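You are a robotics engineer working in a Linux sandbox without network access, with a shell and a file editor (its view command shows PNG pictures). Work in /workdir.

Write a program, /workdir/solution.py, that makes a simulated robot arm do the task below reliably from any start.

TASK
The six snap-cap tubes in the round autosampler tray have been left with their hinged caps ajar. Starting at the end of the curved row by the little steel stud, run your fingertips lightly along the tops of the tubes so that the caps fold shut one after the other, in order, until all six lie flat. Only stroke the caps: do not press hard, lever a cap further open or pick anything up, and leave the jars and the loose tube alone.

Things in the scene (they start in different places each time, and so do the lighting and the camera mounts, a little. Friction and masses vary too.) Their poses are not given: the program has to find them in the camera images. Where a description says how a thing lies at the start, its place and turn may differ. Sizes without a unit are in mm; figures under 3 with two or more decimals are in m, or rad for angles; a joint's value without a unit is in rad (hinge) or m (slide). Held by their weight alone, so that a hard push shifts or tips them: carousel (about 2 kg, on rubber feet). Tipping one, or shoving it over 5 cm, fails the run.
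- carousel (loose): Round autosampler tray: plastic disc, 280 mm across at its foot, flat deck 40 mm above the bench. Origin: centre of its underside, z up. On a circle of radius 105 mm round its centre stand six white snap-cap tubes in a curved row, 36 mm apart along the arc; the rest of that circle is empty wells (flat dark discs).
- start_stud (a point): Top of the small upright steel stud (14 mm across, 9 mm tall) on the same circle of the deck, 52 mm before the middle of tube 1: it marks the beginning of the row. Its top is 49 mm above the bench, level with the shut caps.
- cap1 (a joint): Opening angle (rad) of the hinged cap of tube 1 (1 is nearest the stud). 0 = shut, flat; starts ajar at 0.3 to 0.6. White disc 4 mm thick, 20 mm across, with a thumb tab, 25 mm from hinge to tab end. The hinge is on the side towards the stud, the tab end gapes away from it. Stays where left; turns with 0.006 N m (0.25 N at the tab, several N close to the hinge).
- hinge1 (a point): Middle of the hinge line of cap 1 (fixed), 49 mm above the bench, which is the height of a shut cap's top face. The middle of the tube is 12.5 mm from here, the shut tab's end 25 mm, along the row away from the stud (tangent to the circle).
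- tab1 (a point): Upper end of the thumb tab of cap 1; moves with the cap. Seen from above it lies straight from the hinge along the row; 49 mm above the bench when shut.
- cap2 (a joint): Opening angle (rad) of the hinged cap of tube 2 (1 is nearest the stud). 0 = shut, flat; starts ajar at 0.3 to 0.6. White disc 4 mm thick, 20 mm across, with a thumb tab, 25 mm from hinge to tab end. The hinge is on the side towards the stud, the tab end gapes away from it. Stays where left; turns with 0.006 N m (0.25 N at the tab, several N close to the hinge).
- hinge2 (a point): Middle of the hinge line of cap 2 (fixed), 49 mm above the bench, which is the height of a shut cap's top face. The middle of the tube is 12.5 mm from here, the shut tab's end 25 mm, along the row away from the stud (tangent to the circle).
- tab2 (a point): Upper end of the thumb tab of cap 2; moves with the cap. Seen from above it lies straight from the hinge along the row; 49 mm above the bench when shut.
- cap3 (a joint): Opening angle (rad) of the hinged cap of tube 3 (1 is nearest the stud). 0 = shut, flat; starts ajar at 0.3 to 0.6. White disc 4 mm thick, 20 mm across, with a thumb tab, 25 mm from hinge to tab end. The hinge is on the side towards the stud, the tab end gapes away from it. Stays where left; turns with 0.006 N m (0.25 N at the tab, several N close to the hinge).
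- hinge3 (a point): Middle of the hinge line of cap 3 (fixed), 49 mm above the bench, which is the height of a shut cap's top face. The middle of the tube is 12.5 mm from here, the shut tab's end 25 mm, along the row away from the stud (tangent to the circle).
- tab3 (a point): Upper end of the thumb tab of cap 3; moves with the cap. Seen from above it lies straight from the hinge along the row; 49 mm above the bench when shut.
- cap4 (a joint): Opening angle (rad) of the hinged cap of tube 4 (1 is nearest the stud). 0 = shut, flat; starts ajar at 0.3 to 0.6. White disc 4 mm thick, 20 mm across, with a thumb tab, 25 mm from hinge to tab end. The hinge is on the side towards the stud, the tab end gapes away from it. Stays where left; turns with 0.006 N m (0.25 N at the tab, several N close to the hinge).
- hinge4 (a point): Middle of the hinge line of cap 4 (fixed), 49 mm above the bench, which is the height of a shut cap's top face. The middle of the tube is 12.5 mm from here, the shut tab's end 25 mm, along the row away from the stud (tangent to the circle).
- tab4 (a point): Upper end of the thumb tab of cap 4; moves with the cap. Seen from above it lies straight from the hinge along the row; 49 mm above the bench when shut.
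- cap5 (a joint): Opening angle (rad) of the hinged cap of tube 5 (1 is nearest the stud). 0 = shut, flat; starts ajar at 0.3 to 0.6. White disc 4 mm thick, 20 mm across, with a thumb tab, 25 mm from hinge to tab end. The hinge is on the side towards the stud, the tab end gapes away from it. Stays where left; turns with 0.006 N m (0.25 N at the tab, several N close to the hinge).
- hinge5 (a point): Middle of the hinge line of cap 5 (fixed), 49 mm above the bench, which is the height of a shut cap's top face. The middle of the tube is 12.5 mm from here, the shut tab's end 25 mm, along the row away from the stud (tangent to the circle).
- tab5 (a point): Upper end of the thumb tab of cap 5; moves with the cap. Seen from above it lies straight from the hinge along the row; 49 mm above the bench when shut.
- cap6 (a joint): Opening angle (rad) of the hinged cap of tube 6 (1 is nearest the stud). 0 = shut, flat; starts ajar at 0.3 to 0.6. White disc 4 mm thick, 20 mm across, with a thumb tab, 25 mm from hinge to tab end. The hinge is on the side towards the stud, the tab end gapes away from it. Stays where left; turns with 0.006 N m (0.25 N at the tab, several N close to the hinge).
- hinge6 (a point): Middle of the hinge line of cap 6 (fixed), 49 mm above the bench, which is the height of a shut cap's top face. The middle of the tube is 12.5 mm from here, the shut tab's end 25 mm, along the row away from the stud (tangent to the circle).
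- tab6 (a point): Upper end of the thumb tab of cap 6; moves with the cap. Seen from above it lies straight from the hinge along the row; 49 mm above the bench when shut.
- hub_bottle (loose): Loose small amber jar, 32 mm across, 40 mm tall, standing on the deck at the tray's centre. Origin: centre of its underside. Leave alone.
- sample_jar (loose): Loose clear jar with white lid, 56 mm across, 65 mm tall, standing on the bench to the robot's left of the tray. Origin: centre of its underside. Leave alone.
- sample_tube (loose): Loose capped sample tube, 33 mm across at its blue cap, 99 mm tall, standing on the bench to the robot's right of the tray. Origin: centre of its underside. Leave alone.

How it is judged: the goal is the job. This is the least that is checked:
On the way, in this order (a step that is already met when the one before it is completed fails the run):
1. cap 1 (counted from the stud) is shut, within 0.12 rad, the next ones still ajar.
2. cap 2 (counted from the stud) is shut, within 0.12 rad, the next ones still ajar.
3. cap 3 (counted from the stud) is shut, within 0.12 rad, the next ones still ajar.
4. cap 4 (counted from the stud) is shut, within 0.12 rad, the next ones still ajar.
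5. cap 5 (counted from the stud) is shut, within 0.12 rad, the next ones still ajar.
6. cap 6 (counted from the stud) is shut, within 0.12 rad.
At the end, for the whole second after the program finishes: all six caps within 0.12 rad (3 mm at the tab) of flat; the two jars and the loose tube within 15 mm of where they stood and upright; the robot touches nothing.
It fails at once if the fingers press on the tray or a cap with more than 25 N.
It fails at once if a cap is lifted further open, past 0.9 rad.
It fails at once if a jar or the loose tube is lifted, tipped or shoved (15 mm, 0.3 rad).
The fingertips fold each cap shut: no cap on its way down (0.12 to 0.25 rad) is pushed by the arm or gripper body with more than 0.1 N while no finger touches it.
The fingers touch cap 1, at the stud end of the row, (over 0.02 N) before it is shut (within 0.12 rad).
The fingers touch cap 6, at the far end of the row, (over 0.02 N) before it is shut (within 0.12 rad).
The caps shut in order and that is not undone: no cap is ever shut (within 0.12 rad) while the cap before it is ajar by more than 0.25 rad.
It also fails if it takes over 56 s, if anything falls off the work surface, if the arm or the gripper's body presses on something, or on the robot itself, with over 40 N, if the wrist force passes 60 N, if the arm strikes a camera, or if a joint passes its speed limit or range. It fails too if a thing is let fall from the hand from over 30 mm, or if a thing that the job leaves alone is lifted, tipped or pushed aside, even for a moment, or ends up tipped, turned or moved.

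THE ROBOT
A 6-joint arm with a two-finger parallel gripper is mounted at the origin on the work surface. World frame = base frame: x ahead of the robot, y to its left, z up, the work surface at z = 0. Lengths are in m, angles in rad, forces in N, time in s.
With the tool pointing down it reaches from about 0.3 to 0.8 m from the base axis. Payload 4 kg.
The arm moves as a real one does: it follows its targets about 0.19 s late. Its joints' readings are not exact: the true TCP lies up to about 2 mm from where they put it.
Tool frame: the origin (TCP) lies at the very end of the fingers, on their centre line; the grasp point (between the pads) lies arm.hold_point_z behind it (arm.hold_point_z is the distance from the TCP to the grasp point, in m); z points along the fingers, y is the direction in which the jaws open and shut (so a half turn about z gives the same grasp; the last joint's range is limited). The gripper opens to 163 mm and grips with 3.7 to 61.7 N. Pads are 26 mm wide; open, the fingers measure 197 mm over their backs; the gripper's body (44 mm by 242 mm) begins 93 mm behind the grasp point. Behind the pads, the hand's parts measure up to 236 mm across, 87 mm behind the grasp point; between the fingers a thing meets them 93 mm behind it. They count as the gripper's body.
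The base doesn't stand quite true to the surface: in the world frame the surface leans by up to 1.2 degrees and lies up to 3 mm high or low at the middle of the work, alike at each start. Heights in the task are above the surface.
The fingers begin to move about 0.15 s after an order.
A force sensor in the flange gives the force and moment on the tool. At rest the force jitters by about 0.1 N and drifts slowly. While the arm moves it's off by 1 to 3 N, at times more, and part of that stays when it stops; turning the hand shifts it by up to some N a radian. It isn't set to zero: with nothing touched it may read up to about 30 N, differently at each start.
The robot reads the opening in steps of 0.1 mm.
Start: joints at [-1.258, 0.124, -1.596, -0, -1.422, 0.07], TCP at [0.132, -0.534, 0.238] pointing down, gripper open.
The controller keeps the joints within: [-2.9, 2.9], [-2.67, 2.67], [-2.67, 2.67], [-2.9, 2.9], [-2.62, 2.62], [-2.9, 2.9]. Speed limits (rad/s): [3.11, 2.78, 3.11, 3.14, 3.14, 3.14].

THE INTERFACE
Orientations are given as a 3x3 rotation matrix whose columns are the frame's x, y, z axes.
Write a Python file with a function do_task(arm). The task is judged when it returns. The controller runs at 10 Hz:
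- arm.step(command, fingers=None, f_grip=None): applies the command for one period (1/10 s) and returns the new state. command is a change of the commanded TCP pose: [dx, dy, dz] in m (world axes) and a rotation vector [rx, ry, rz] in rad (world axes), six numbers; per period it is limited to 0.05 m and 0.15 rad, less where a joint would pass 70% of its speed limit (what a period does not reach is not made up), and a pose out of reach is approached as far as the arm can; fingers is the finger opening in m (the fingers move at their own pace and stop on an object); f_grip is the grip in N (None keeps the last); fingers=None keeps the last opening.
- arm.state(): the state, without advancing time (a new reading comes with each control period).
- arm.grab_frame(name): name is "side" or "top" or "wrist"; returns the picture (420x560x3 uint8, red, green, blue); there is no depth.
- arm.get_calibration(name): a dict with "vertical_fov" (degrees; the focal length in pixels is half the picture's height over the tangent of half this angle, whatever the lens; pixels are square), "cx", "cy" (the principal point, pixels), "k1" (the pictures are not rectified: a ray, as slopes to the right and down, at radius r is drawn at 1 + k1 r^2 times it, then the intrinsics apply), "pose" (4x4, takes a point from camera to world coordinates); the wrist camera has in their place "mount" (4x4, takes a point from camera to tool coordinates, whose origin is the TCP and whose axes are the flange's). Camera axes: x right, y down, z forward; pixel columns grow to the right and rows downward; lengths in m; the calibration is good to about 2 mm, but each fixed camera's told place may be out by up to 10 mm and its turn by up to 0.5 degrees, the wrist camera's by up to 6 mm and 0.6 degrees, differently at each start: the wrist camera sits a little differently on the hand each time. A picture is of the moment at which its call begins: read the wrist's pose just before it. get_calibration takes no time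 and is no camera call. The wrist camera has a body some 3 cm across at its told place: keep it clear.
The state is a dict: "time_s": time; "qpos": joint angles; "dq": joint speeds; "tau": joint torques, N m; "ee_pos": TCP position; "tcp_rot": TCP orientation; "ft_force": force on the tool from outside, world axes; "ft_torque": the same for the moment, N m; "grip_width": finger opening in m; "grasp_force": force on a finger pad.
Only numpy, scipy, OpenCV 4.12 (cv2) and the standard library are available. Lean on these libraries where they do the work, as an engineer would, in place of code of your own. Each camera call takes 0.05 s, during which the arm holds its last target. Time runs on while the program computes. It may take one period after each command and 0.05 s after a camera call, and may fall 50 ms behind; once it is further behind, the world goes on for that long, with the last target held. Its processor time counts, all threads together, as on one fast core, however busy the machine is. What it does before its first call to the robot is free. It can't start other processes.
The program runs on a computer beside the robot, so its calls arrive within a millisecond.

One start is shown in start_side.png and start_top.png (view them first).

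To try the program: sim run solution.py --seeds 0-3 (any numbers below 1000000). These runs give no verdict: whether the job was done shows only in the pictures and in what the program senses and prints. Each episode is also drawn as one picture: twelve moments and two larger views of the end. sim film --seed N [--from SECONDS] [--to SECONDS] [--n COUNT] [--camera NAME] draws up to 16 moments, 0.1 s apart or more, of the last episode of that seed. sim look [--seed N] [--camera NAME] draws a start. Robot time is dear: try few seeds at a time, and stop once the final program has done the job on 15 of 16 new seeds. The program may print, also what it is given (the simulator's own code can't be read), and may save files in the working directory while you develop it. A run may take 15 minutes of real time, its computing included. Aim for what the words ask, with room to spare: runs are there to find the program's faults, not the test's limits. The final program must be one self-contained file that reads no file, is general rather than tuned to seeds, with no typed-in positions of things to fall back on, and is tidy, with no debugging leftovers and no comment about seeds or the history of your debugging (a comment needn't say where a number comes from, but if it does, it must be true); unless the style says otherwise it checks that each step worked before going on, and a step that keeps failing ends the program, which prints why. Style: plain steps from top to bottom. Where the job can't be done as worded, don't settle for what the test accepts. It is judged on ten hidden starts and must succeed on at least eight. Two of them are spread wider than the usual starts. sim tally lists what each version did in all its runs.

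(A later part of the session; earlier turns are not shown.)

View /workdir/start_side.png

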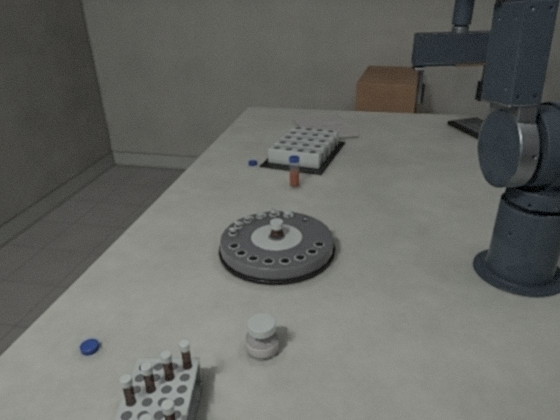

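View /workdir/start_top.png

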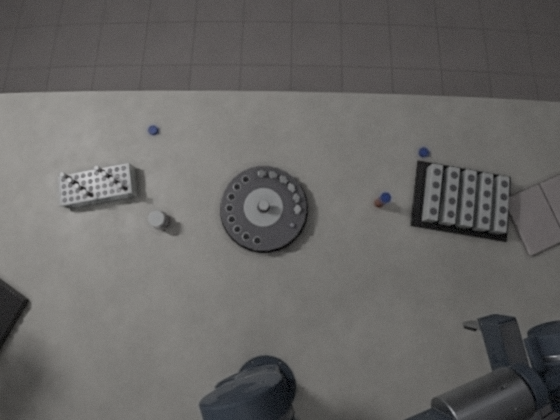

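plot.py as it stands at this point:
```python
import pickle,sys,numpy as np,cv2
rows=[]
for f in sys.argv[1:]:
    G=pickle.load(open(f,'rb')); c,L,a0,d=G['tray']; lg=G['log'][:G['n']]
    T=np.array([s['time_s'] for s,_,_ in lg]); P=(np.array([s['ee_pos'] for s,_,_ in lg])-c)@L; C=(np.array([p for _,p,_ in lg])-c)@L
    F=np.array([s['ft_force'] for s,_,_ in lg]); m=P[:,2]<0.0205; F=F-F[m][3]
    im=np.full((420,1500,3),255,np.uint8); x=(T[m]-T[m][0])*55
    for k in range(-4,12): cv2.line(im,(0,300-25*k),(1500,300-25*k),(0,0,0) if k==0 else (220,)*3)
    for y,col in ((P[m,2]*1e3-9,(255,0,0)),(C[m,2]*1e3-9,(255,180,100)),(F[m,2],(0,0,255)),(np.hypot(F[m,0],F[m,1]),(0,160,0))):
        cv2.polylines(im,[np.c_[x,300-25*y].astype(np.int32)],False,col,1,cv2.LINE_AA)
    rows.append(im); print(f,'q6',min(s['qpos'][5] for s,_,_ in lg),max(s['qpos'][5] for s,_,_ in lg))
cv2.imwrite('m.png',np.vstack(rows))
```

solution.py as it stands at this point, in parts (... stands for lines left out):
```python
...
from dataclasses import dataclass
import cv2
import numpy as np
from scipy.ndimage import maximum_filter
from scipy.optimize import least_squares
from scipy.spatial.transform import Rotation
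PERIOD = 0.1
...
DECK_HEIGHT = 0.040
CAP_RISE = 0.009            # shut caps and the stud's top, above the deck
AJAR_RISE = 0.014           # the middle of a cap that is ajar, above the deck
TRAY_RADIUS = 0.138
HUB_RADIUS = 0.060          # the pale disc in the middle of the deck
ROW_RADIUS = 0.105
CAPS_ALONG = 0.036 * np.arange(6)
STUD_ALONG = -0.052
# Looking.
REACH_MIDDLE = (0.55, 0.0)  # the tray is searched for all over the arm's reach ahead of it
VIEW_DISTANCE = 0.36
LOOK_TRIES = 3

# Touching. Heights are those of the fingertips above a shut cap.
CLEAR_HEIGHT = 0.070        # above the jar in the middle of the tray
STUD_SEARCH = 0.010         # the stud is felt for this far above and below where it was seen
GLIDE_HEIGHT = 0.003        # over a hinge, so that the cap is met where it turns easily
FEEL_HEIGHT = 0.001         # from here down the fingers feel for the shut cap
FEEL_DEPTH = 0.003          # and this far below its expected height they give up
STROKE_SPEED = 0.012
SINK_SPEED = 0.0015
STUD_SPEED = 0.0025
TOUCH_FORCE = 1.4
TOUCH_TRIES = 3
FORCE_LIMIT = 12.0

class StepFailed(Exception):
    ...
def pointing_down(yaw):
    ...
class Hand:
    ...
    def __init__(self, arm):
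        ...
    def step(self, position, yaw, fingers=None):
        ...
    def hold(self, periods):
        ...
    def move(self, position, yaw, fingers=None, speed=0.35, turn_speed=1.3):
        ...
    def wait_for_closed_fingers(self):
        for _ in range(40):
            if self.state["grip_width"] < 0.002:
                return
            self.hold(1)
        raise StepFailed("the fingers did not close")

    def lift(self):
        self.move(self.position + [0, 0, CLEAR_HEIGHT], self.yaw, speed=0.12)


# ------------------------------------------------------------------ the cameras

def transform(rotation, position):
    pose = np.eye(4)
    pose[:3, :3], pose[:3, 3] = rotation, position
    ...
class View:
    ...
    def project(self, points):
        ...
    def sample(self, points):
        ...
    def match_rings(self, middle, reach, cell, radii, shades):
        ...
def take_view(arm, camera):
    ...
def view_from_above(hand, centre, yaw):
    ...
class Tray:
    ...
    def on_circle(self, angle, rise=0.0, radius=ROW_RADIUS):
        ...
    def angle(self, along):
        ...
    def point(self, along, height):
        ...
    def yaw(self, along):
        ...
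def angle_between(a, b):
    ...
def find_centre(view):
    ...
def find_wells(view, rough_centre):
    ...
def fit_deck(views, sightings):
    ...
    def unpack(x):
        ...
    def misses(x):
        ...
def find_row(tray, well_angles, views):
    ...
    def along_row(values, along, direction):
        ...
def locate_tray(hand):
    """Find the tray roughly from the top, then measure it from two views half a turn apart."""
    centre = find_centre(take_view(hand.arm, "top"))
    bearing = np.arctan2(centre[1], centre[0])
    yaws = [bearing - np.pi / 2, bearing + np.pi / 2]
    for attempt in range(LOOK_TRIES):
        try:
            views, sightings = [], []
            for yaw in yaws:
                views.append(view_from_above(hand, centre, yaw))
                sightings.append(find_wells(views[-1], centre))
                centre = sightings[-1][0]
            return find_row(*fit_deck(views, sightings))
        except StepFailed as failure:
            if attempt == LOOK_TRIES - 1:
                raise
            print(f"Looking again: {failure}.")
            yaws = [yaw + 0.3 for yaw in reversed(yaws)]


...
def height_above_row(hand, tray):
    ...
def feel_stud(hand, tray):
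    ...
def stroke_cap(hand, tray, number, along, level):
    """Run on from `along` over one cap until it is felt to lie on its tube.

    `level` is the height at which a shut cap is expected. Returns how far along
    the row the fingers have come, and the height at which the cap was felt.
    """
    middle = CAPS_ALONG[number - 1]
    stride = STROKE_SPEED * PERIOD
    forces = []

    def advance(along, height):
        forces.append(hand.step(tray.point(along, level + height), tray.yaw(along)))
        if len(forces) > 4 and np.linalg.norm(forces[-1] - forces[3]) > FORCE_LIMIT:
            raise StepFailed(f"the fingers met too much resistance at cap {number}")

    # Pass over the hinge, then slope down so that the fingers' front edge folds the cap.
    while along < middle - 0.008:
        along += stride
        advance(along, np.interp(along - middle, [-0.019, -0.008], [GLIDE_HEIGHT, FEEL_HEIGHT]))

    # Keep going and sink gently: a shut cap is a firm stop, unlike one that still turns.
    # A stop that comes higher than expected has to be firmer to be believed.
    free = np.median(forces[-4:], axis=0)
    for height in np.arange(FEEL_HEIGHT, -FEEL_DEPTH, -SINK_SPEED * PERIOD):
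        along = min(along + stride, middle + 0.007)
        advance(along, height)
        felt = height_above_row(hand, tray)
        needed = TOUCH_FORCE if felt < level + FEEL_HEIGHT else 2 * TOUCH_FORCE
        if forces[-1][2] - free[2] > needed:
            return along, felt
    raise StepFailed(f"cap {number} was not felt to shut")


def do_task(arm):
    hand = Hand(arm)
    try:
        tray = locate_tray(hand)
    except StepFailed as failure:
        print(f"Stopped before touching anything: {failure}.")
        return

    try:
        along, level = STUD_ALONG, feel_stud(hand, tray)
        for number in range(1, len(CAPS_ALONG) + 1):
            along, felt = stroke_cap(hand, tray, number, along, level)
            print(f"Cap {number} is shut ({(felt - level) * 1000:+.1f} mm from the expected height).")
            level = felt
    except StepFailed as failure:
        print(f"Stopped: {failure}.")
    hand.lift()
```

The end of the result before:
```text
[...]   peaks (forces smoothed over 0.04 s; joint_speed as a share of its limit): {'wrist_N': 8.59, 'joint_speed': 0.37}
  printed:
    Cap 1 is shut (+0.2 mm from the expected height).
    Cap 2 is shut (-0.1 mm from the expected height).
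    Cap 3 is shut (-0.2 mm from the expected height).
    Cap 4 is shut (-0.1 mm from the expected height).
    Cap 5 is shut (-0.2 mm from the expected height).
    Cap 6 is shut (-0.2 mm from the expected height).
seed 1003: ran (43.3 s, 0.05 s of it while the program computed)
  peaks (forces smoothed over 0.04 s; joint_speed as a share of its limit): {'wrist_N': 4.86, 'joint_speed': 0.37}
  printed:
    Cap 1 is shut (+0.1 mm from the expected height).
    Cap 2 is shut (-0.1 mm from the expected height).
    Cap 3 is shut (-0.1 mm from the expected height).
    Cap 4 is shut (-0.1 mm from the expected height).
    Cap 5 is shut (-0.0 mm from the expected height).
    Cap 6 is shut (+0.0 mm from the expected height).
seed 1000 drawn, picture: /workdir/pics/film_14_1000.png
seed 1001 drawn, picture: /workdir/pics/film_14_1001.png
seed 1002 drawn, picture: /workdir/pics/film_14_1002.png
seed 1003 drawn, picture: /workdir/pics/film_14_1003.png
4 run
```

```bash
cd /workdir; mv d/r_* old/; cat solution.py tail.py > dev.py; sim run dev.py --seeds 1001; sed -i 's/\*55/*50/' plot.py; python3 plot.py d/r_*.pkl
cat > dump.py <<'E'
import pickle,sys,numpy as np
np.set_printoptions(precision=2,suppress=True,linewidth=170)
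G=pickle.load(open(sys.argv[1],'rb')); c,L,a0,d=G['tray']; lg=G['log'][:G['n']]
P=(np.array([s['ee_pos'] for s,_,_ in lg])-c)@L; C=(np.array([p for _,p,_ in lg])-c)@L
F=np.array([s['ft_force'] for s,_,_ in lg]); m=P[:,2]<0.0205; F=F-F[m][3]
al=lambda Q:((np.arctan2(Q[:,1],Q[:,0])-a0+1)%(2*np.pi)-1)*105
k=np.argmax(np.where(m,F[:,2],0))
for i in range(k-32,min(k+6,len(lg))): print('%.1f'%lg[i][0]['time_s'],np.array([al(C)[i],al(P)[i],C[i,2]*1e3-9,P[i,2]*1e3-9]),F[i],lg[i][0]['dq']*100)
E
python3 dump.py d/r_*.pkl
```

View /workdir/m.png

```text
seed 1001: ran (44.84 s, 0.14 s of it while the program computed)
  peaks (forces smoothed over 0.04 s; joint_speed as a share of its limit): {'wrist_N': 11.63, 'joint_speed': 0.38}
  printed:
    [0.53469067 0.01836722 0.04189283] [-0.00448164 -0.00642108  0.99996934] 1.4748032179352084 1 8.1583
    Cap 1 is shut (+0.5 mm from the expected height).
    Cap 2 is shut (+0.1 mm from the expected height).
    Cap 3 is shut (+0.1 mm from the expected height).
    Cap 4 is shut (+0.1 mm from the expected height).
    Cap 5 is shut (+0.1 mm from the expected height).
    Cap 6 is shut (-0.0 mm from the expected height).
    done at 39.9917
seed 1001 drawn, picture: /workdir/pics/film_15_1001.png
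1 run
d/r_0.3033.pkl q6 -1.5146329362371123 1.6093629793642101
35.3 [151.   148.68  -0.1    0.63] [ 0.86 -0.73  1.38] [ -2.36  -0.99  -1.03  -0.06   0.45 -13.88]
35.4 [152.2  149.81   3.63   0.64] [ 1.39 -0.88  1.72] [ -2.59  -1.44  -1.     0.03  -0.09 -14.01]
35.5 [153.4  150.98   3.63   1.43] [ 0.57 -2.06 -1.7 ] [ -2.78  -4.02  -0.49   0.01  -3.18 -13.91]
35.6 [154.6  152.3    3.63   3.11] [ 0.72 -2.5  -0.57] [ -2.55  -3.42  -0.07   0.04  -2.74 -13.97]
35.7 [155.8  153.45   3.63   3.99] [ 1.5  -2.42 -1.29] [ -2.53  -1.37  -0.6   -0.04  -1.27 -13.96]
35.8 [157.   154.75   3.63   3.96] [ 0.65 -2.57 -0.62] [ -2.59  -0.56  -0.97   0.    -0.72 -13.97]
35.9 [158.2  156.05   3.63   3.77] [ 0.83 -1.83 -0.9 ] [ -2.6   -0.64  -0.9    0.1   -0.19 -14.07]
36.0 [159.4  157.27   3.63   3.76] [ 0.79 -1.56 -0.87] [ -2.63  -0.93  -0.73  -0.09  -0.32 -13.91]
36.1 [160.6  158.46   3.63   3.85] [ 1.1  -2.85 -0.76] [ -2.7   -0.94  -0.69  -0.01  -0.15 -13.93]
36.2 [161.8  159.65   3.49   3.91] [ 1.37 -2.42 -0.54] [ -2.63  -0.79  -0.67  -0.05  -0.03 -14.01]
36.3 [163.   160.86   3.27   3.87] [ 0.89 -2.57 -1.07] [ -2.65  -0.47  -0.74  -0.     0.03 -13.96]
36.4 [164.2  162.08   3.05   3.72] [ 1.04 -1.59 -0.41] [ -2.61  -0.31  -0.66   0.06   0.03 -14.16]
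36.5 [165.4  163.27   2.83   3.56] [ 1.24 -1.83 -0.44] [ -2.66  -0.25  -0.63  -0.11  -0.04 -14.12]
36.6 [166.6  164.52   2.61   3.35] [ 1.49 -2.17  0.03] [ -2.79  -0.21  -0.78  -0.07  -0.01 -14.05]
36.7 [167.8  165.78   2.4    3.11] [ 0.74 -2.07 -0.47] [ -2.72  -0.1   -0.66  -0.05   0.04 -13.97]
36.8 [169.   167.02   2.18   2.87] [ 0.59 -1.67 -0.56] [ -2.79  -0.07  -0.67  -0.06   1.09 -14.06]
36.9 [170.2  168.17   1.96   2.62] [ 0.77 -2.05 -0.67] [ -2.74  -0.06  -0.61  -0.05   1.22 -14.07]
37.0 [171.4  169.34   1.74   2.4 ] [ 1.07 -2.3   0.11] [ -2.72  -0.03  -0.5   -0.02   1.04 -14.11]
37.1 [172.6  170.51   1.63   2.22] [ 1.76 -2.33 -0.31] [ -2.78  -0.    -0.36  -0.1    0.67 -14.11]
37.2 [173.8  171.69   1.63   2.06] [ 1.18 -2.43 -0.47] [ -2.69   0.    -0.28   0.02   0.48 -14.07]
37.3 [175.   172.89   1.48   1.93] [ 0.56 -2.19 -0.28] [ -2.76  -0.02  -0.14  -0.03   0.25 -14.07]
37.4 [176.2  174.08   1.33   1.84] [ 0.68 -2.54 -0.96] [ -2.77   0.01  -0.25   0.04   0.38 -14.11]
37.5 [177.4  175.27   1.18   1.74] [ 1.35 -2.03 -0.66] [ -2.78  -0.01  -0.15   0.05   0.32 -14.21]
37.6 [178.6  176.47   1.03   1.66] [ 0.9  -2.74 -0.12] [ -2.8    0.03  -0.14   0.03   0.4  -14.18]
37.7 [179.8  177.66   0.88   1.61] [ 1.34 -2.74 -0.1 ] [ -2.8    0.08  -0.15  -0.07   0.37 -14.13]
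37.8 [181.   178.86   0.73   1.57] [ 1.05 -2.1  -0.44] [ -2.83  -0.    -0.08  -0.05   0.3  -12.02]
37.9 [182.2  180.05   0.58   1.55] [ 1.48 -1.92 -0.29] [-2.74 -0.02 -0.    0.01  0.46 -7.53]
38.0 [183.4  181.24   0.43   1.56] [ 0.91 -2.05 -0.83] [-2.77 -0.02 -0.01 -0.08  0.35 -4.58]
38.1 [184.6  182.45   0.28   1.56] [ 1.26 -2.7  -1.25] [-2.85  0.04 -0.03  0.03  0.36 -3.38]
38.2 [185.8  183.65   0.13   1.52] [ 0.95 -2.09 -0.96] [-2.76  0.48  0.03 -0.05  0.33 -3.02]
38.3 [187.   184.85  -0.02   1.11] [ 0.8  -1.6  -0.31] [-2.77  1.29 -0.05 -0.1   0.35 -2.84]
38.4 [187.   185.98  -0.17   0.61] [1.24 1.19 3.85] [-2.15  1.01  0.19  0.37  0.42 -2.32]
38.5 [186.99 186.48   1.46   0.47] [1.2  1.79 9.09] [-1.13  0.04  0.11  0.57 -0.18 -0.45]
38.6 [186.96 186.65   5.93   0.47] [1.03 1.66 9.  ] [-0.35  0.06 -0.02 -0.17  0.19 -0.04]
38.7 [186.92 186.84  12.61   0.93] [ 1.67 -2.42 -1.31] [ -0.66  -3.42  -0.49  -0.03 -10.37  -0.14]
38.8 [186.88 187.02  20.87   4.25] [ 1.86 -2.65 -1.82] [ -0.36 -10.27   3.19  -0.01 -14.82  -0.04]
38.9 [186.82 187.02  30.07  12.31] [ 1.04 -2.89 -1.96] [  0.01 -14.55   7.93   0.01 -17.95   0.03]
39.0 [186.77 186.98  39.59  22.55] [ 1.75 -3.21 -1.25] [  0.03 -15.21   8.5   -0.02 -20.34   0.1 ]
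```

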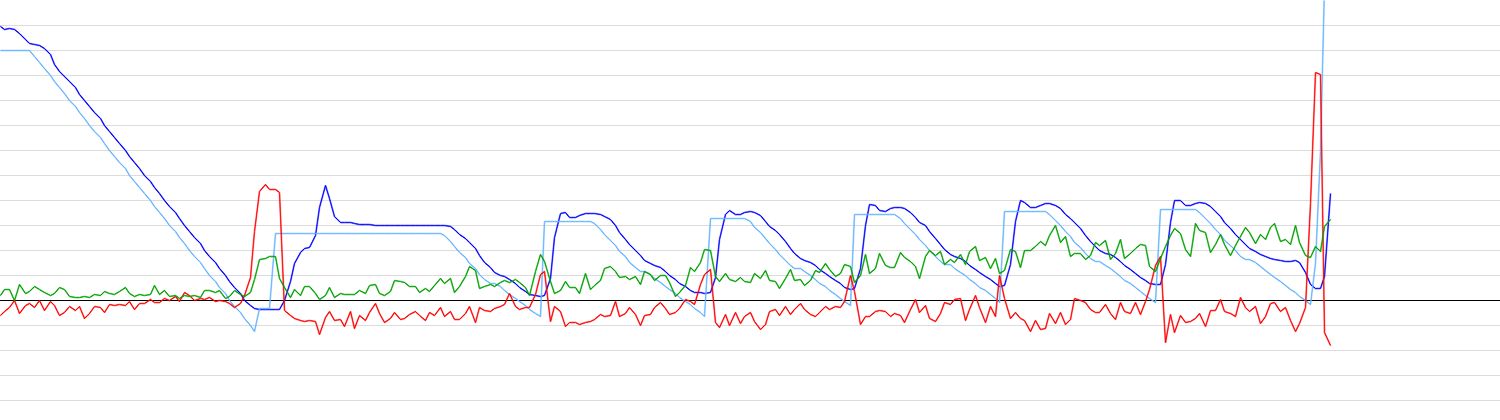

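```bash
cd /workdir; python3 - <<'E'
s=open('solution.py').read()
a=s.index('    # Keep going and sink gently'); b=s.index('def do_task')
s=s[:a]+'''    # Keep going and sink gently: a shut cap is a firm stop, unlike one that still turns.
    # A stop that comes higher than expected has to be firmer to be believed.
    free = np.median(forces[-4:], axis=0)
    height = FEEL_HEIGHT
    for _ in range(round(FEEL_TIME / PERIOD)):
        along = min(along + stride, middle + 0.007)
        advance(along, height)
        felt = height_above_row(hand, tray)
        needed = TOUCH_FORCE if felt < level + FEEL_HEIGHT else 2 * TOUCH_FORCE
        if forces[-1][2] - free[2] > needed:
            return along, felt
        if felt < level - FEEL_DEPTH:
            break
        height = min(height, max(height - SINK_SPEED * PERIOD, felt - level - SINK_LEAD))
    raise StepFailed(f"cap {number} was not felt to shut")


'''+s[b:]
s=s.replace('''FEEL_DEPTH = 0.003          # and this far below its expected height they give up
''','''FEEL_DEPTH = 0.002          # and this far below its expected height they give up
FEEL_TIME = 5.0
SINK_LEAD = 0.0009          # the target waits for a sticking joint, which would otherwise jump
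''')
s=s.replace('''    def lift(self):
''','''    def lift(self):
        """Leave whatever the fingers touch at once, then rise clear of the tray."""
        self.step(self.position + [0, 0, 2 * GLIDE_HEIGHT], self.yaw)
''')
s=s.replace('''mm from the expected height).")''','''mm from the level before).")''').replace('is shut ({(felt','is shut ({(felt')
open('solution.py','w').write(s)
E
awk 'length>100' solution.py; mv d/r_* old/; cat solution.py tail.py > dev.py; sim run dev.py --seeds 1000-1002; python3 plot.py d/r_*.pkl
```

View /workdir/m.png

```text
seed 1000: ran (46.38 s, 0.07 s of it while the program computed)
  peaks (forces smoothed over 0.04 s; joint_speed as a share of its limit): {'wrist_N': 7.59, 'joint_speed': 0.38}
  printed:
    [0.51893706 0.12788274 0.04352274] [-0.00317604 -0.00874834  0.99995669] 3.887720908817369 1 8.5
    Cap 1 is shut (+0.4 mm from the level before).
    Cap 2 is shut (-0.0 mm from the level before).
    Cap 3 is shut (-0.0 mm from the level before).
    Cap 4 is shut (-0.0 mm from the level before).
    Cap 5 is shut (-0.0 mm from the level before).
    Cap 6 is shut (-0.1 mm from the level before).
    done at 41.525
seed 1001: ran (45.04 s, 0.14 s of it while the program computed)
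  peaks (forces smoothed over 0.04 s; joint_speed as a share of its limit): {'wrist_N': 5.65, 'joint_speed': 0.38}
  printed:
    [0.53469067 0.01836722 0.04189283] [-0.00448164 -0.00642108  0.99996934] 1.4748032179352084 1 8.1583
    Cap 1 is shut (+0.5 mm from the level before).
    Cap 2 is shut (+0.1 mm from the level before).
    Cap 3 is shut (+0.1 mm from the level before).
    Cap 4 is shut (+0.1 mm from the level before).
    Cap 5 is shut (+0.1 mm from the level before).
    Cap 6 is shut (+0.1 mm from the level before).
    done at 40.1917
seed 1002: ran (45.63 s, 0.12 s of it while the program computed)
  peaks (forces smoothed over 0.04 s; joint_speed as a share of its limit): {'wrist_N': 8.79, 'joint_speed': 0.37}
  printed:
    [ 0.49326725 -0.11615915  0.04402683] [-0.00551893 -0.00968015  0.99993792] 4.3153265755559795 1 7.55
    Cap 1 is shut (+0.2 mm from the level before).
    Cap 2 is shut (-0.1 mm from the level before).
    Cap 3 is shut (-0.2 mm from the level before).
    Cap 4 is shut (-0.1 mm from the level before).
    Cap 5 is shut (-0.2 mm from the level before).
    Cap 6 is shut (-0.2 mm from the level before).
    done at 40.775
seed 1000 drawn, picture: /workdir/pics/film_18_1000.png
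seed 1001 drawn, picture: /workdir/pics/film_18_1001.png
seed 1002 drawn, picture: /workdir/pics/film_18_1002.png
3 run
d/r_0.2965.pkl q6 -1.4862604228807632 1.6109294369176166
d/r_0.2989.pkl q6 -1.460616894267261 1.6088735423013825
d/r_0.3033.pkl q6 -1.5146392543294585 1.6093629793642101
```

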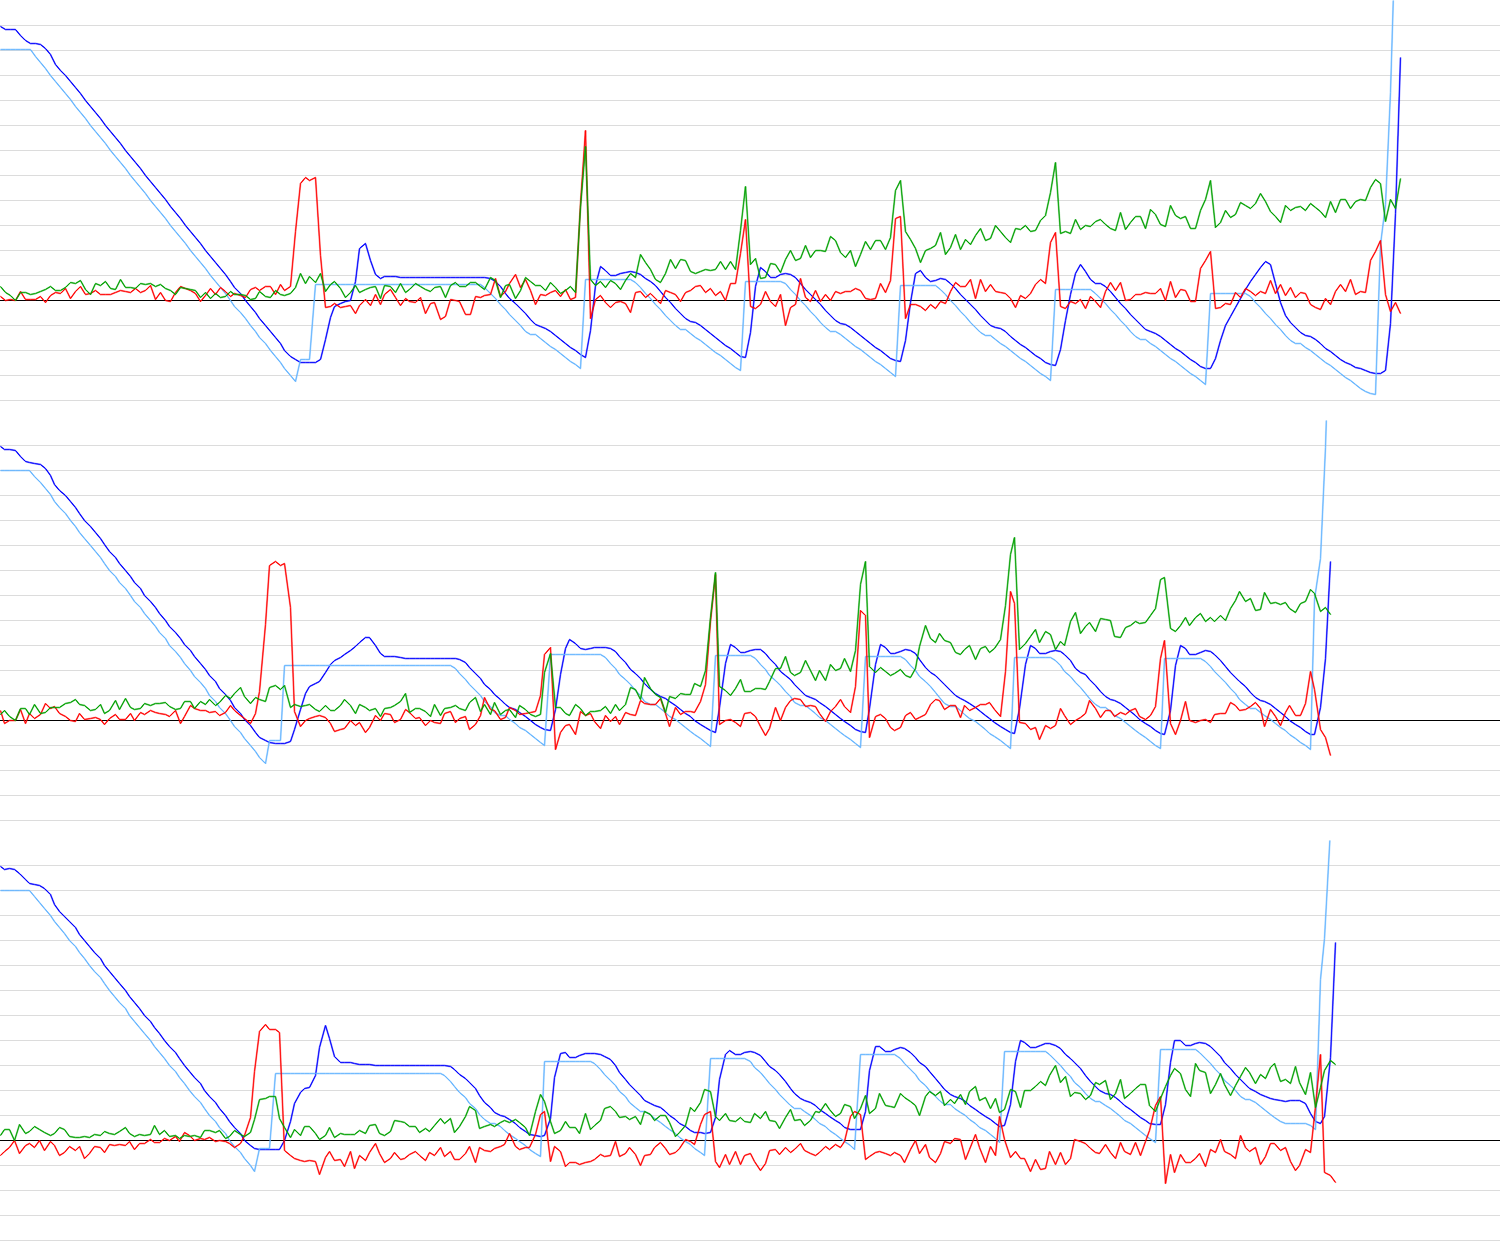

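```bash
cd /workdir; sed -i 's/^SINK_SPEED = .*/SINK_SPEED = 0.001/; s/^STUD_SPEED = .*/STUD_SPEED = 0.002/; s/^FEEL_HEIGHT = 0.001         #/FEEL_HEIGHT = 0.0008        #/' solution.py
cat > short.sh <<'E'
sim run solution.py --seeds $1 | sed -E 's/    Cap [0-9] is shut \(([^ ]+) mm.*/\1/; s/  peaks \(.*limit\)://; /printed:/d' | tr '\n' ' ' | sed 's/seed /\nseed /g'; echo
E
bash short.sh 2000-2003
```

```text

seed 2000: ran (49.25 s)  {'wrist_N': 5.64, 'joint_speed': 0.37} +0.0 -0.2 -0.1 -0.2 -0.1 -0.1 
seed 2001: ran (43.61 s, 0.06 s of it while the program computed)  {'wrist_N': 5.46, 'joint_speed': 0.38} +0.5 +0.2 +0.2 +0.1 +0.2 -0.0 
seed 2002: ran (45.22 s, 0.07 s of it while the program computed)  {'wrist_N': 6.48, 'joint_speed': 0.39} +0.5 +0.2 +0.0 +0.1 -0.0 +0.0 
seed 2003: ran (41.91 s, 0.06 s of it while the program computed)  {'wrist_N': 7.29, 'joint_speed': 0.38} +0.4 +0.2 +0.2 +0.2 +0.1 +0.1 
seed 2000 drawn, picture: /workdir/pics/film_22_2000.png 
seed 2001 drawn, picture: /workdir/pics/film_22_2001.png 
seed 2002 drawn, picture: /workdir/pics/film_22_2002.png 
seed 2003 drawn, picture: /workdir/pics/film_22_2003.png 4 run
```

```bash
cd /workdir; mv d/r_* old/; cat solution.py tail.py > dev.py; sim run dev.py --seeds 2000; sed -i 's/\*50/*42/' plot.py; python3 plot.py d/r_*.pkl; python3 - <<'E'
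import pickle,glob,numpy as np
G=pickle.load(open(glob.glob('/workdir/d/r_*')[0],'rb'))
for s,p,y in G['log'][:230:6]: print('%.1f'%s['time_s'],p.round(3),round(y,2),round(s['grip_width'],3))
E
```

View /workdir/m.png

```text
seed 2000: ran (52.95 s, 0.15 s of it while the program computed)
  peaks (forces smoothed over 0.04 s; joint_speed as a share of its limit): {'wrist_N': 4.8, 'joint_speed': 0.38}
  printed:
    [ 0.5626703  -0.05217237  0.04292728] [-0.00349984 -0.01068395  0.9999368 ] 5.358160803622591 1 8.0917
    Cap 1 is shut (+0.1 mm from the level before).
    Cap 2 is shut (-0.2 mm from the level before).
    Cap 3 is shut (-0.2 mm from the level before).
    Cap 4 is shut (-0.2 mm from the level before).
    Cap 5 is shut (-0.1 mm from the level before).
    Cap 6 is shut (-0.1 mm from the level before).
    done at 48.1
seed 2000 drawn, picture: /workdir/pics/film_23_2000.png
1 run
d/r_0.3051.pkl q6 -1.4655557593900923 2.34033885949387
0.1 [ 0.134 -0.532  0.238] -1.33 0.163
0.8 [ 0.192 -0.47   0.234] -1.37 0.163
1.4 [ 0.305 -0.348  0.227] -1.46 0.163
1.9 [ 0.432 -0.212  0.219] -1.56 0.163
2.5 [ 0.532 -0.105  0.213] -1.64 0.163
3.1 [ 0.564 -0.07   0.211] -1.66 0.163
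3.9 [ 0.564 -0.07   0.211] -1.64 0.163
4.5 [ 0.563 -0.066  0.211] -1.32 0.163
5.1 [ 0.562 -0.059  0.211] -0.74 0.163
5.7 [ 0.561 -0.05   0.211] -0.03 0.163
6.3 [ 0.56  -0.041  0.211] 0.66 0.163
6.9 [ 0.559 -0.034  0.211] 1.21 0.163
7.5 [ 0.559 -0.031  0.211] 1.47 0.163
8.1 [ 0.559 -0.031  0.211] 1.48 0.163
8.8 [ 0.559 -0.036  0.207] 1.31 0.083
9.4 [ 0.562 -0.051  0.197] 0.86 0.0
10.0 [ 0.565 -0.071  0.183] 0.22 0.0
10.6 [ 0.568 -0.094  0.166] -0.51 0.0
11.2 [ 0.572 -0.117  0.149] -1.24 0.0
11.8 [ 0.575 -0.137  0.135] -1.87 0.0
12.4 [ 0.577 -0.151  0.125] -2.33 0.0
13.0 [ 0.578 -0.157  0.121] -2.5 0.0
13.6 [ 0.578 -0.157  0.119] -2.5 0.0
14.2 [ 0.578 -0.156  0.074] -2.5 0.0
14.8 [ 0.578 -0.156  0.061] -2.5 0.0
15.4 [ 0.578 -0.156  0.061] -2.5 0.0
16.0 [ 0.578 -0.156  0.059] -2.5 0.0
16.6 [ 0.578 -0.156  0.058] -2.5 0.0
17.2 [ 0.578 -0.156  0.057] -2.5 0.0
17.8 [ 0.578 -0.156  0.056] -2.5 0.0
18.4 [ 0.578 -0.156  0.055] -2.5 0.0
19.0 [ 0.578 -0.156  0.053] -2.5 0.0
19.6 [ 0.578 -0.156  0.052] -2.5 0.0
20.2 [ 0.578 -0.156  0.051] -2.5 0.0
20.8 [ 0.578 -0.156  0.05 ] -2.5 0.0
21.4 [ 0.578 -0.156  0.05 ] -2.5 0.0
22.0 [ 0.578 -0.156  0.053] -2.5 0.0
22.6 [ 0.584 -0.155  0.053] -2.5 0.0
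23.2 [ 0.591 -0.153  0.053] -2.5 0.0
```

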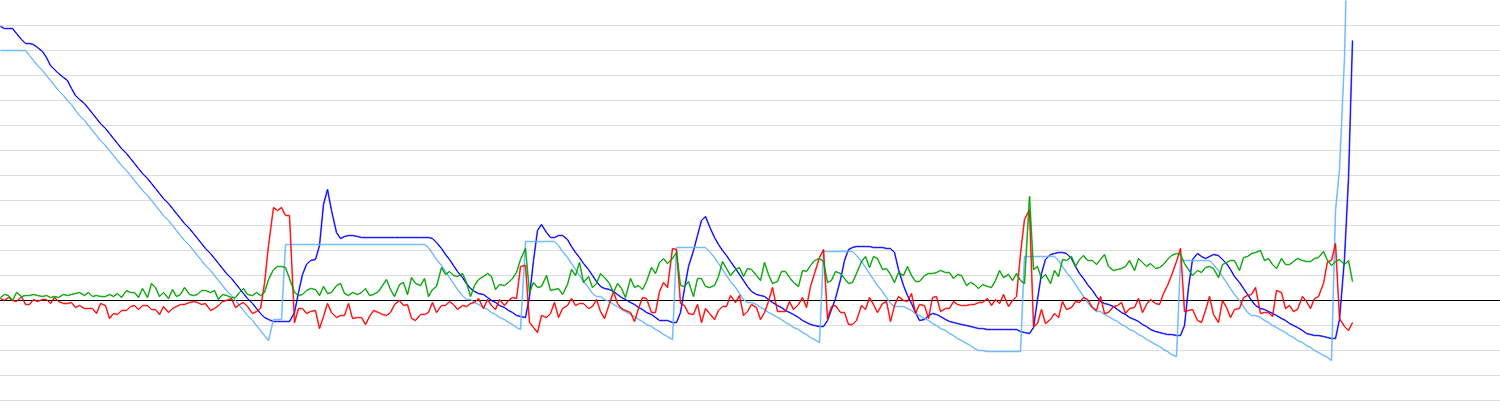

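```bash
cd /workdir; sed -i 's/^SINK_SPEED = .*/SINK_SPEED = 0.0013/; s/^STUD_SEARCH = 0.010/STUD_SEARCH = 0.008/; s|yaws = \[bearing - np.pi / 2, bearing + np.pi / 2\]|yaws = [bearing + np.pi / 2, bearing - np.pi / 2]|' solution.py; md5sum solution.py; bash short.sh 3000-3003
```

```text
2a42208da24cd276fe3a255dc64ee36f  solution.py

seed 3000: ran (39.43 s, 0.07 s of it while the program computed)  {'wrist_N': 7.16, 'joint_speed': 0.37} +0.6 +0.1 +0.0 -0.1 +0.1 -0.0 
seed 3001: ran (42.3 s, 0.05 s of it while the program computed)  {'wrist_N': 4.33, 'joint_speed': 0.37} +0.2 -0.0 +0.0 +0.0 +0.1 +0.2 
seed 3002: ran (43.25 s)  {'wrist_N': 5.27, 'joint_speed': 0.41} -0.3 -0.1 -0.2 -0.2 -0.1 -0.0 
seed 3003: ran (41.3 s, 0.05 s of it while the program computed)  {'wrist_N': 4.98, 'joint_speed': 0.37} +0.2 -0.1 -0.1 -0.0 +0.1 +0.1 
seed 3000 drawn, picture: /workdir/pics/film_27_3000.png 
seed 3001 drawn, picture: /workdir/pics/film_27_3001.png 
seed 3002 drawn, picture: /workdir/pics/film_27_3002.png 
seed 3003 drawn, picture: /workdir/pics/film_27_3003.png 4 run
```

```bash
cd /workdir; bash short.sh 3004-3009
```

```text

seed 3004: ran (41.25 s)  {'wrist_N': 4.63, 'joint_speed': 0.37} +0.0 -0.1 -0.2 -0.1 -0.1 -0.0 
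seed 3005: ran (43.15 s)  {'wrist_N': 4.5, 'joint_speed': 0.38} -0.2 -0.1 -0.2 -0.1 -0.1 +0.1 
seed 3006: ran (41.15 s)  {'wrist_N': 8.22, 'joint_speed': 0.38} +0.3 +0.0 -0.1 -0.1 -0.1 -0.2 
seed 3007: ran (41.65 s)  {'wrist_N': 4.04, 'joint_speed': 0.37} +0.3 -0.1 -0.1 -0.1 -0.1 +0.0 
seed 3008: ran (42.11 s, 0.26 s of it while the program computed)  {'wrist_N': 4.43, 'joint_speed': 0.38} +0.1 -0.3 -0.1 -0.1 +0.0 +0.0 
seed 3009: ran (39.65 s)  {'wrist_N': 6.74, 'joint_speed': 0.37} +0.4 +0.3 -0.0 -0.0 -0.0 -0.0 
seed 3004 drawn, picture: /workdir/pics/film_33_3004.png 
seed 3005 drawn, picture: /workdir/pics/film_33_3005.png 
seed 3006 drawn, picture: /workdir/pics/film_33_3006.png 
seed 3007 drawn, picture: /workdir/pics/film_33_3007.png 
seed 3008 drawn, picture: /workdir/pics/film_33_3008.png 
seed 3009 drawn, picture: /workdir/pics/film_33_3009.png 6 run
```

```bash
cd /workdir; bash short.sh 3010-3015; python3 - <<'E'
import cv2,glob,numpy as np
fs=[glob.glob(f'pics/film_*_{s}.png')[0] for s in range(3000,3016)]
I=[cv2.imread(f) for f in fs]
w=[cv2.resize(i[675:,:600],(480,360),interpolation=cv2.INTER_AREA) for i in I]
cv2.imwrite('m.png',np.vstack([np.hstack(w[i:i+4]) for i in range(0,16,4)]))
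w=[np.hstack([i[40:200,20:260],i[490:650,920:1160]]) for i in I]
cv2.imwrite('o.png',np.vstack([np.hstack(w[i:i+4]) for i in range(0,16,4)]))
E
sim tally
```

View /workdir/m.png

View /workdir/o.png

```text

seed 3010: ran (40.95 s)  {'wrist_N': 7.12, 'joint_speed': 0.37} +0.5 +0.2 +0.0 +0.1 +0.2 -0.0 
seed 3011: ran (41.71 s, 0.06 s of it while the program computed)  {'wrist_N': 5.42, 'joint_speed': 0.38} +0.1 -0.2 -0.1 -0.1 -0.1 +0.0 
seed 3012: ran (42.5 s, 0.05 s of it while the program computed)  {'wrist_N': 9.12, 'joint_speed': 0.39} +0.0 -0.1 -0.2 -0.0 -0.1 -0.0 
seed 3013: ran (39.15 s)  {'wrist_N': 5.5, 'joint_speed': 0.37} +0.4 +0.1 +0.1 -0.1 -0.0 -0.0 
seed 3014: ran (41.05 s)  {'wrist_N': 5.15, 'joint_speed': 0.37} +0.5 +0.3 +0.1 +0.1 -0.0 -0.0 
seed 3015: ran (42.53 s, 0.17 s of it while the program computed)  {'wrist_N': 8.68, 'joint_speed': 0.39} +0.2 -0.2 -0.1 -0.3 -0.2 -0.3 
seed 3010 drawn, picture: /workdir/pics/film_39_3010.png 
seed 3011 drawn, picture: /workdir/pics/film_39_3011.png 
seed 3012 drawn, picture: /workdir/pics/film_39_3012.png 
seed 3013 drawn, picture: /workdir/pics/film_39_3013.png 
seed 3014 drawn, picture: /workdir/pics/film_39_3014.png 
seed 3015 drawn, picture: /workdir/pics/film_39_3015.png 6 run 
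version 1, probe.py: 1 runs, on seeds 1; peak wrist force 0 N, highest fall 0 mm, largest shift of a thing to be left alone 0 mm
version 2, p2.py: 1 runs, on seeds 1; peak wrist force 8 N, highest fall 0 mm, largest shift of a thing to be left alone 0 mm
version 3, dev.py: 2 runs, on seeds 1,3; peak wrist force 7 N, highest fall 0 mm, largest shift of a thing to be left alone 0 mm
version 4, dev.py: 3 runs, on seeds 8,13,25; peak wrist force 10 N, highest fall 0 mm, largest shift of a thing to be left alone 0 mm
version 5, dev.py: 3 runs, on seeds 14,23-24; peak wrist force 7 N, highest fall 0 mm, largest shift of a thing to be left alone 0 mm
version 6, solution.py: 4 runs, on seeds 1000-1003; peak wrist force 14 N, highest fall 0 mm, largest shift of a thing to be left alone 0 mm
version 7, dev.py: 1 runs, on seeds 1001; peak wrist force 12 N, highest fall 0 mm, largest shift of a thing to be left alone 0 mm
version 8, dev.py: 3 runs, on seeds 1000-1002; peak wrist force 9 N, highest fall 0 mm, largest shift of a thing to be left alone 0 mm
version 9, solution.py: 4 runs, on seeds 2000-2003; peak wrist force 7 N, highest fall 0 mm, largest shift of a thing to be left alone 0 mm
version 10, dev.py: 1 runs, on seeds 2000; peak wrist force 5 N, highest fall 0 mm, largest shift of a thing to be left alone 0 mm
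version 11, solution.py as it stands: 16 runs, on seeds 3000-3015; peak wrist force 9 N, highest fall 0 mm, largest shift of a thing to be left alone 0 mm
```

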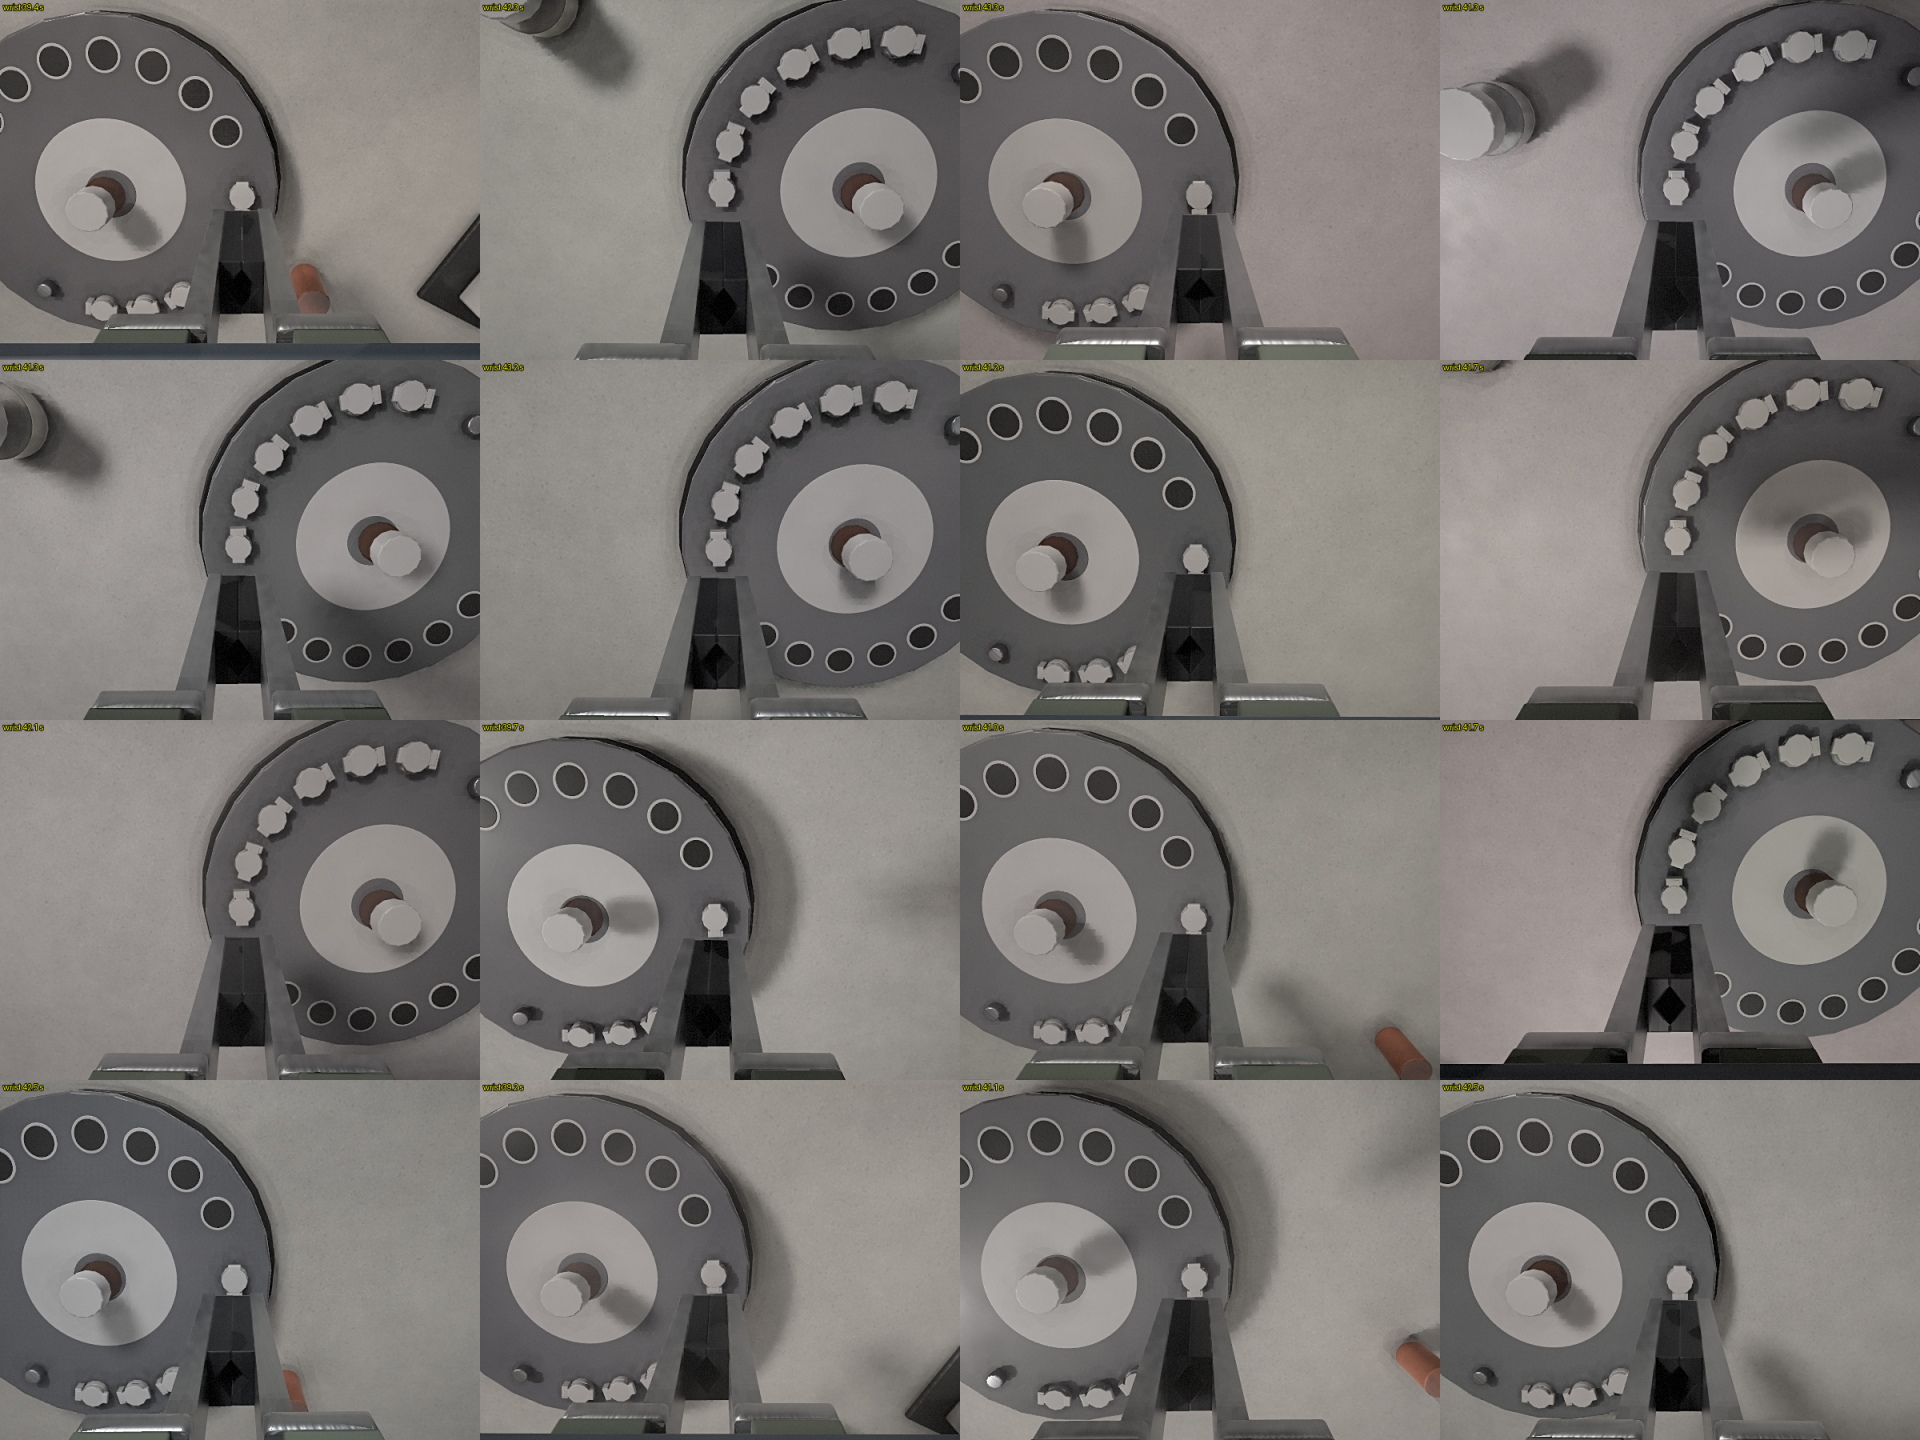

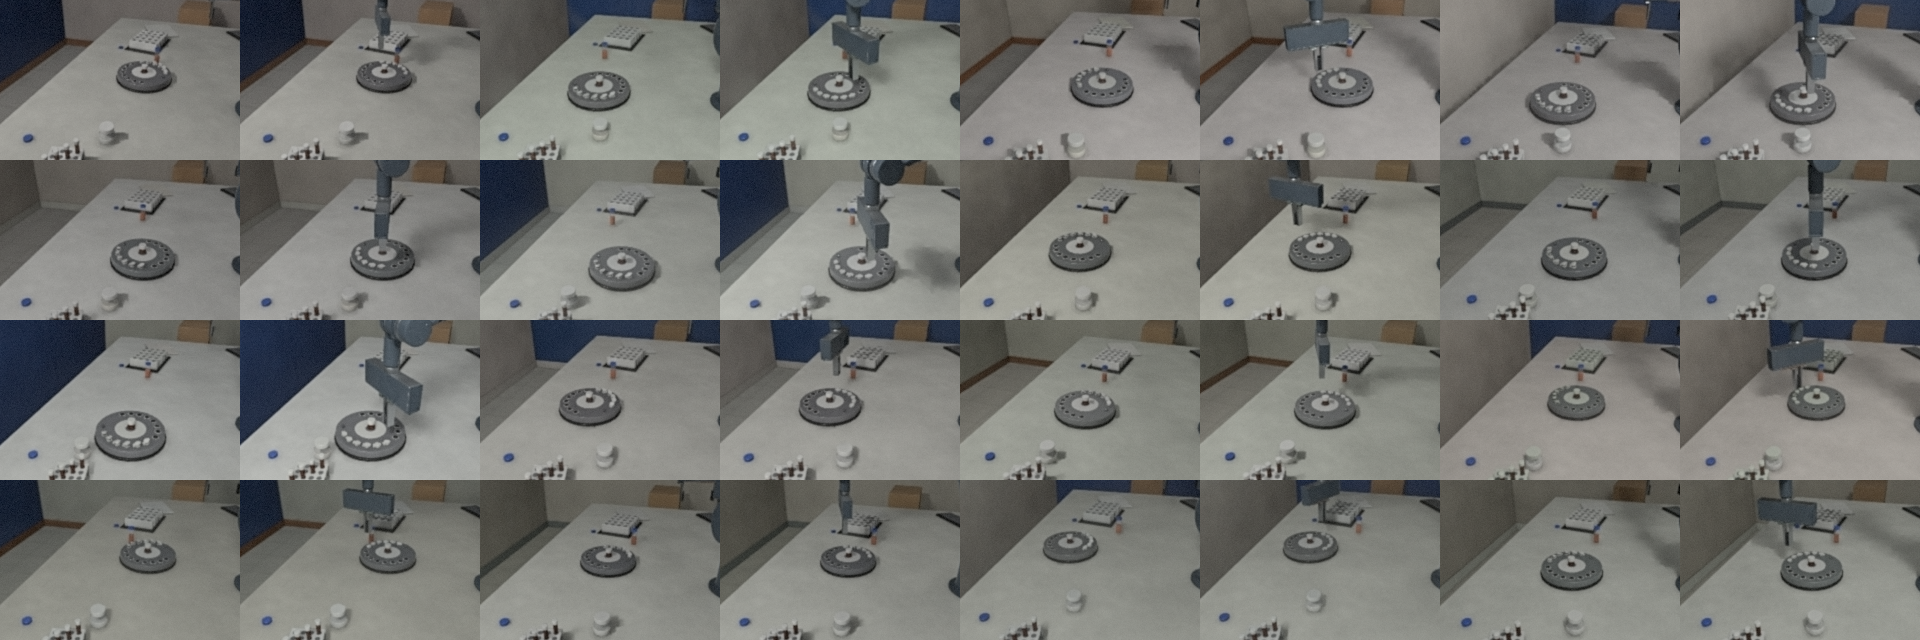

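```bash
cd /workdir; rm -rf d old __pycache__ common.py p2.py probe.py vis.py off.py tail.py dev.py plot.py obl.py marg.py marg2.py sol2.py dump.py short.sh m.png o.png v.png; md5sum solution.py; ls
```

```text
2a42208da24cd276fe3a255dc64ee36f  solution.py
pics
solution.py
start_side.png
start_top.png
```

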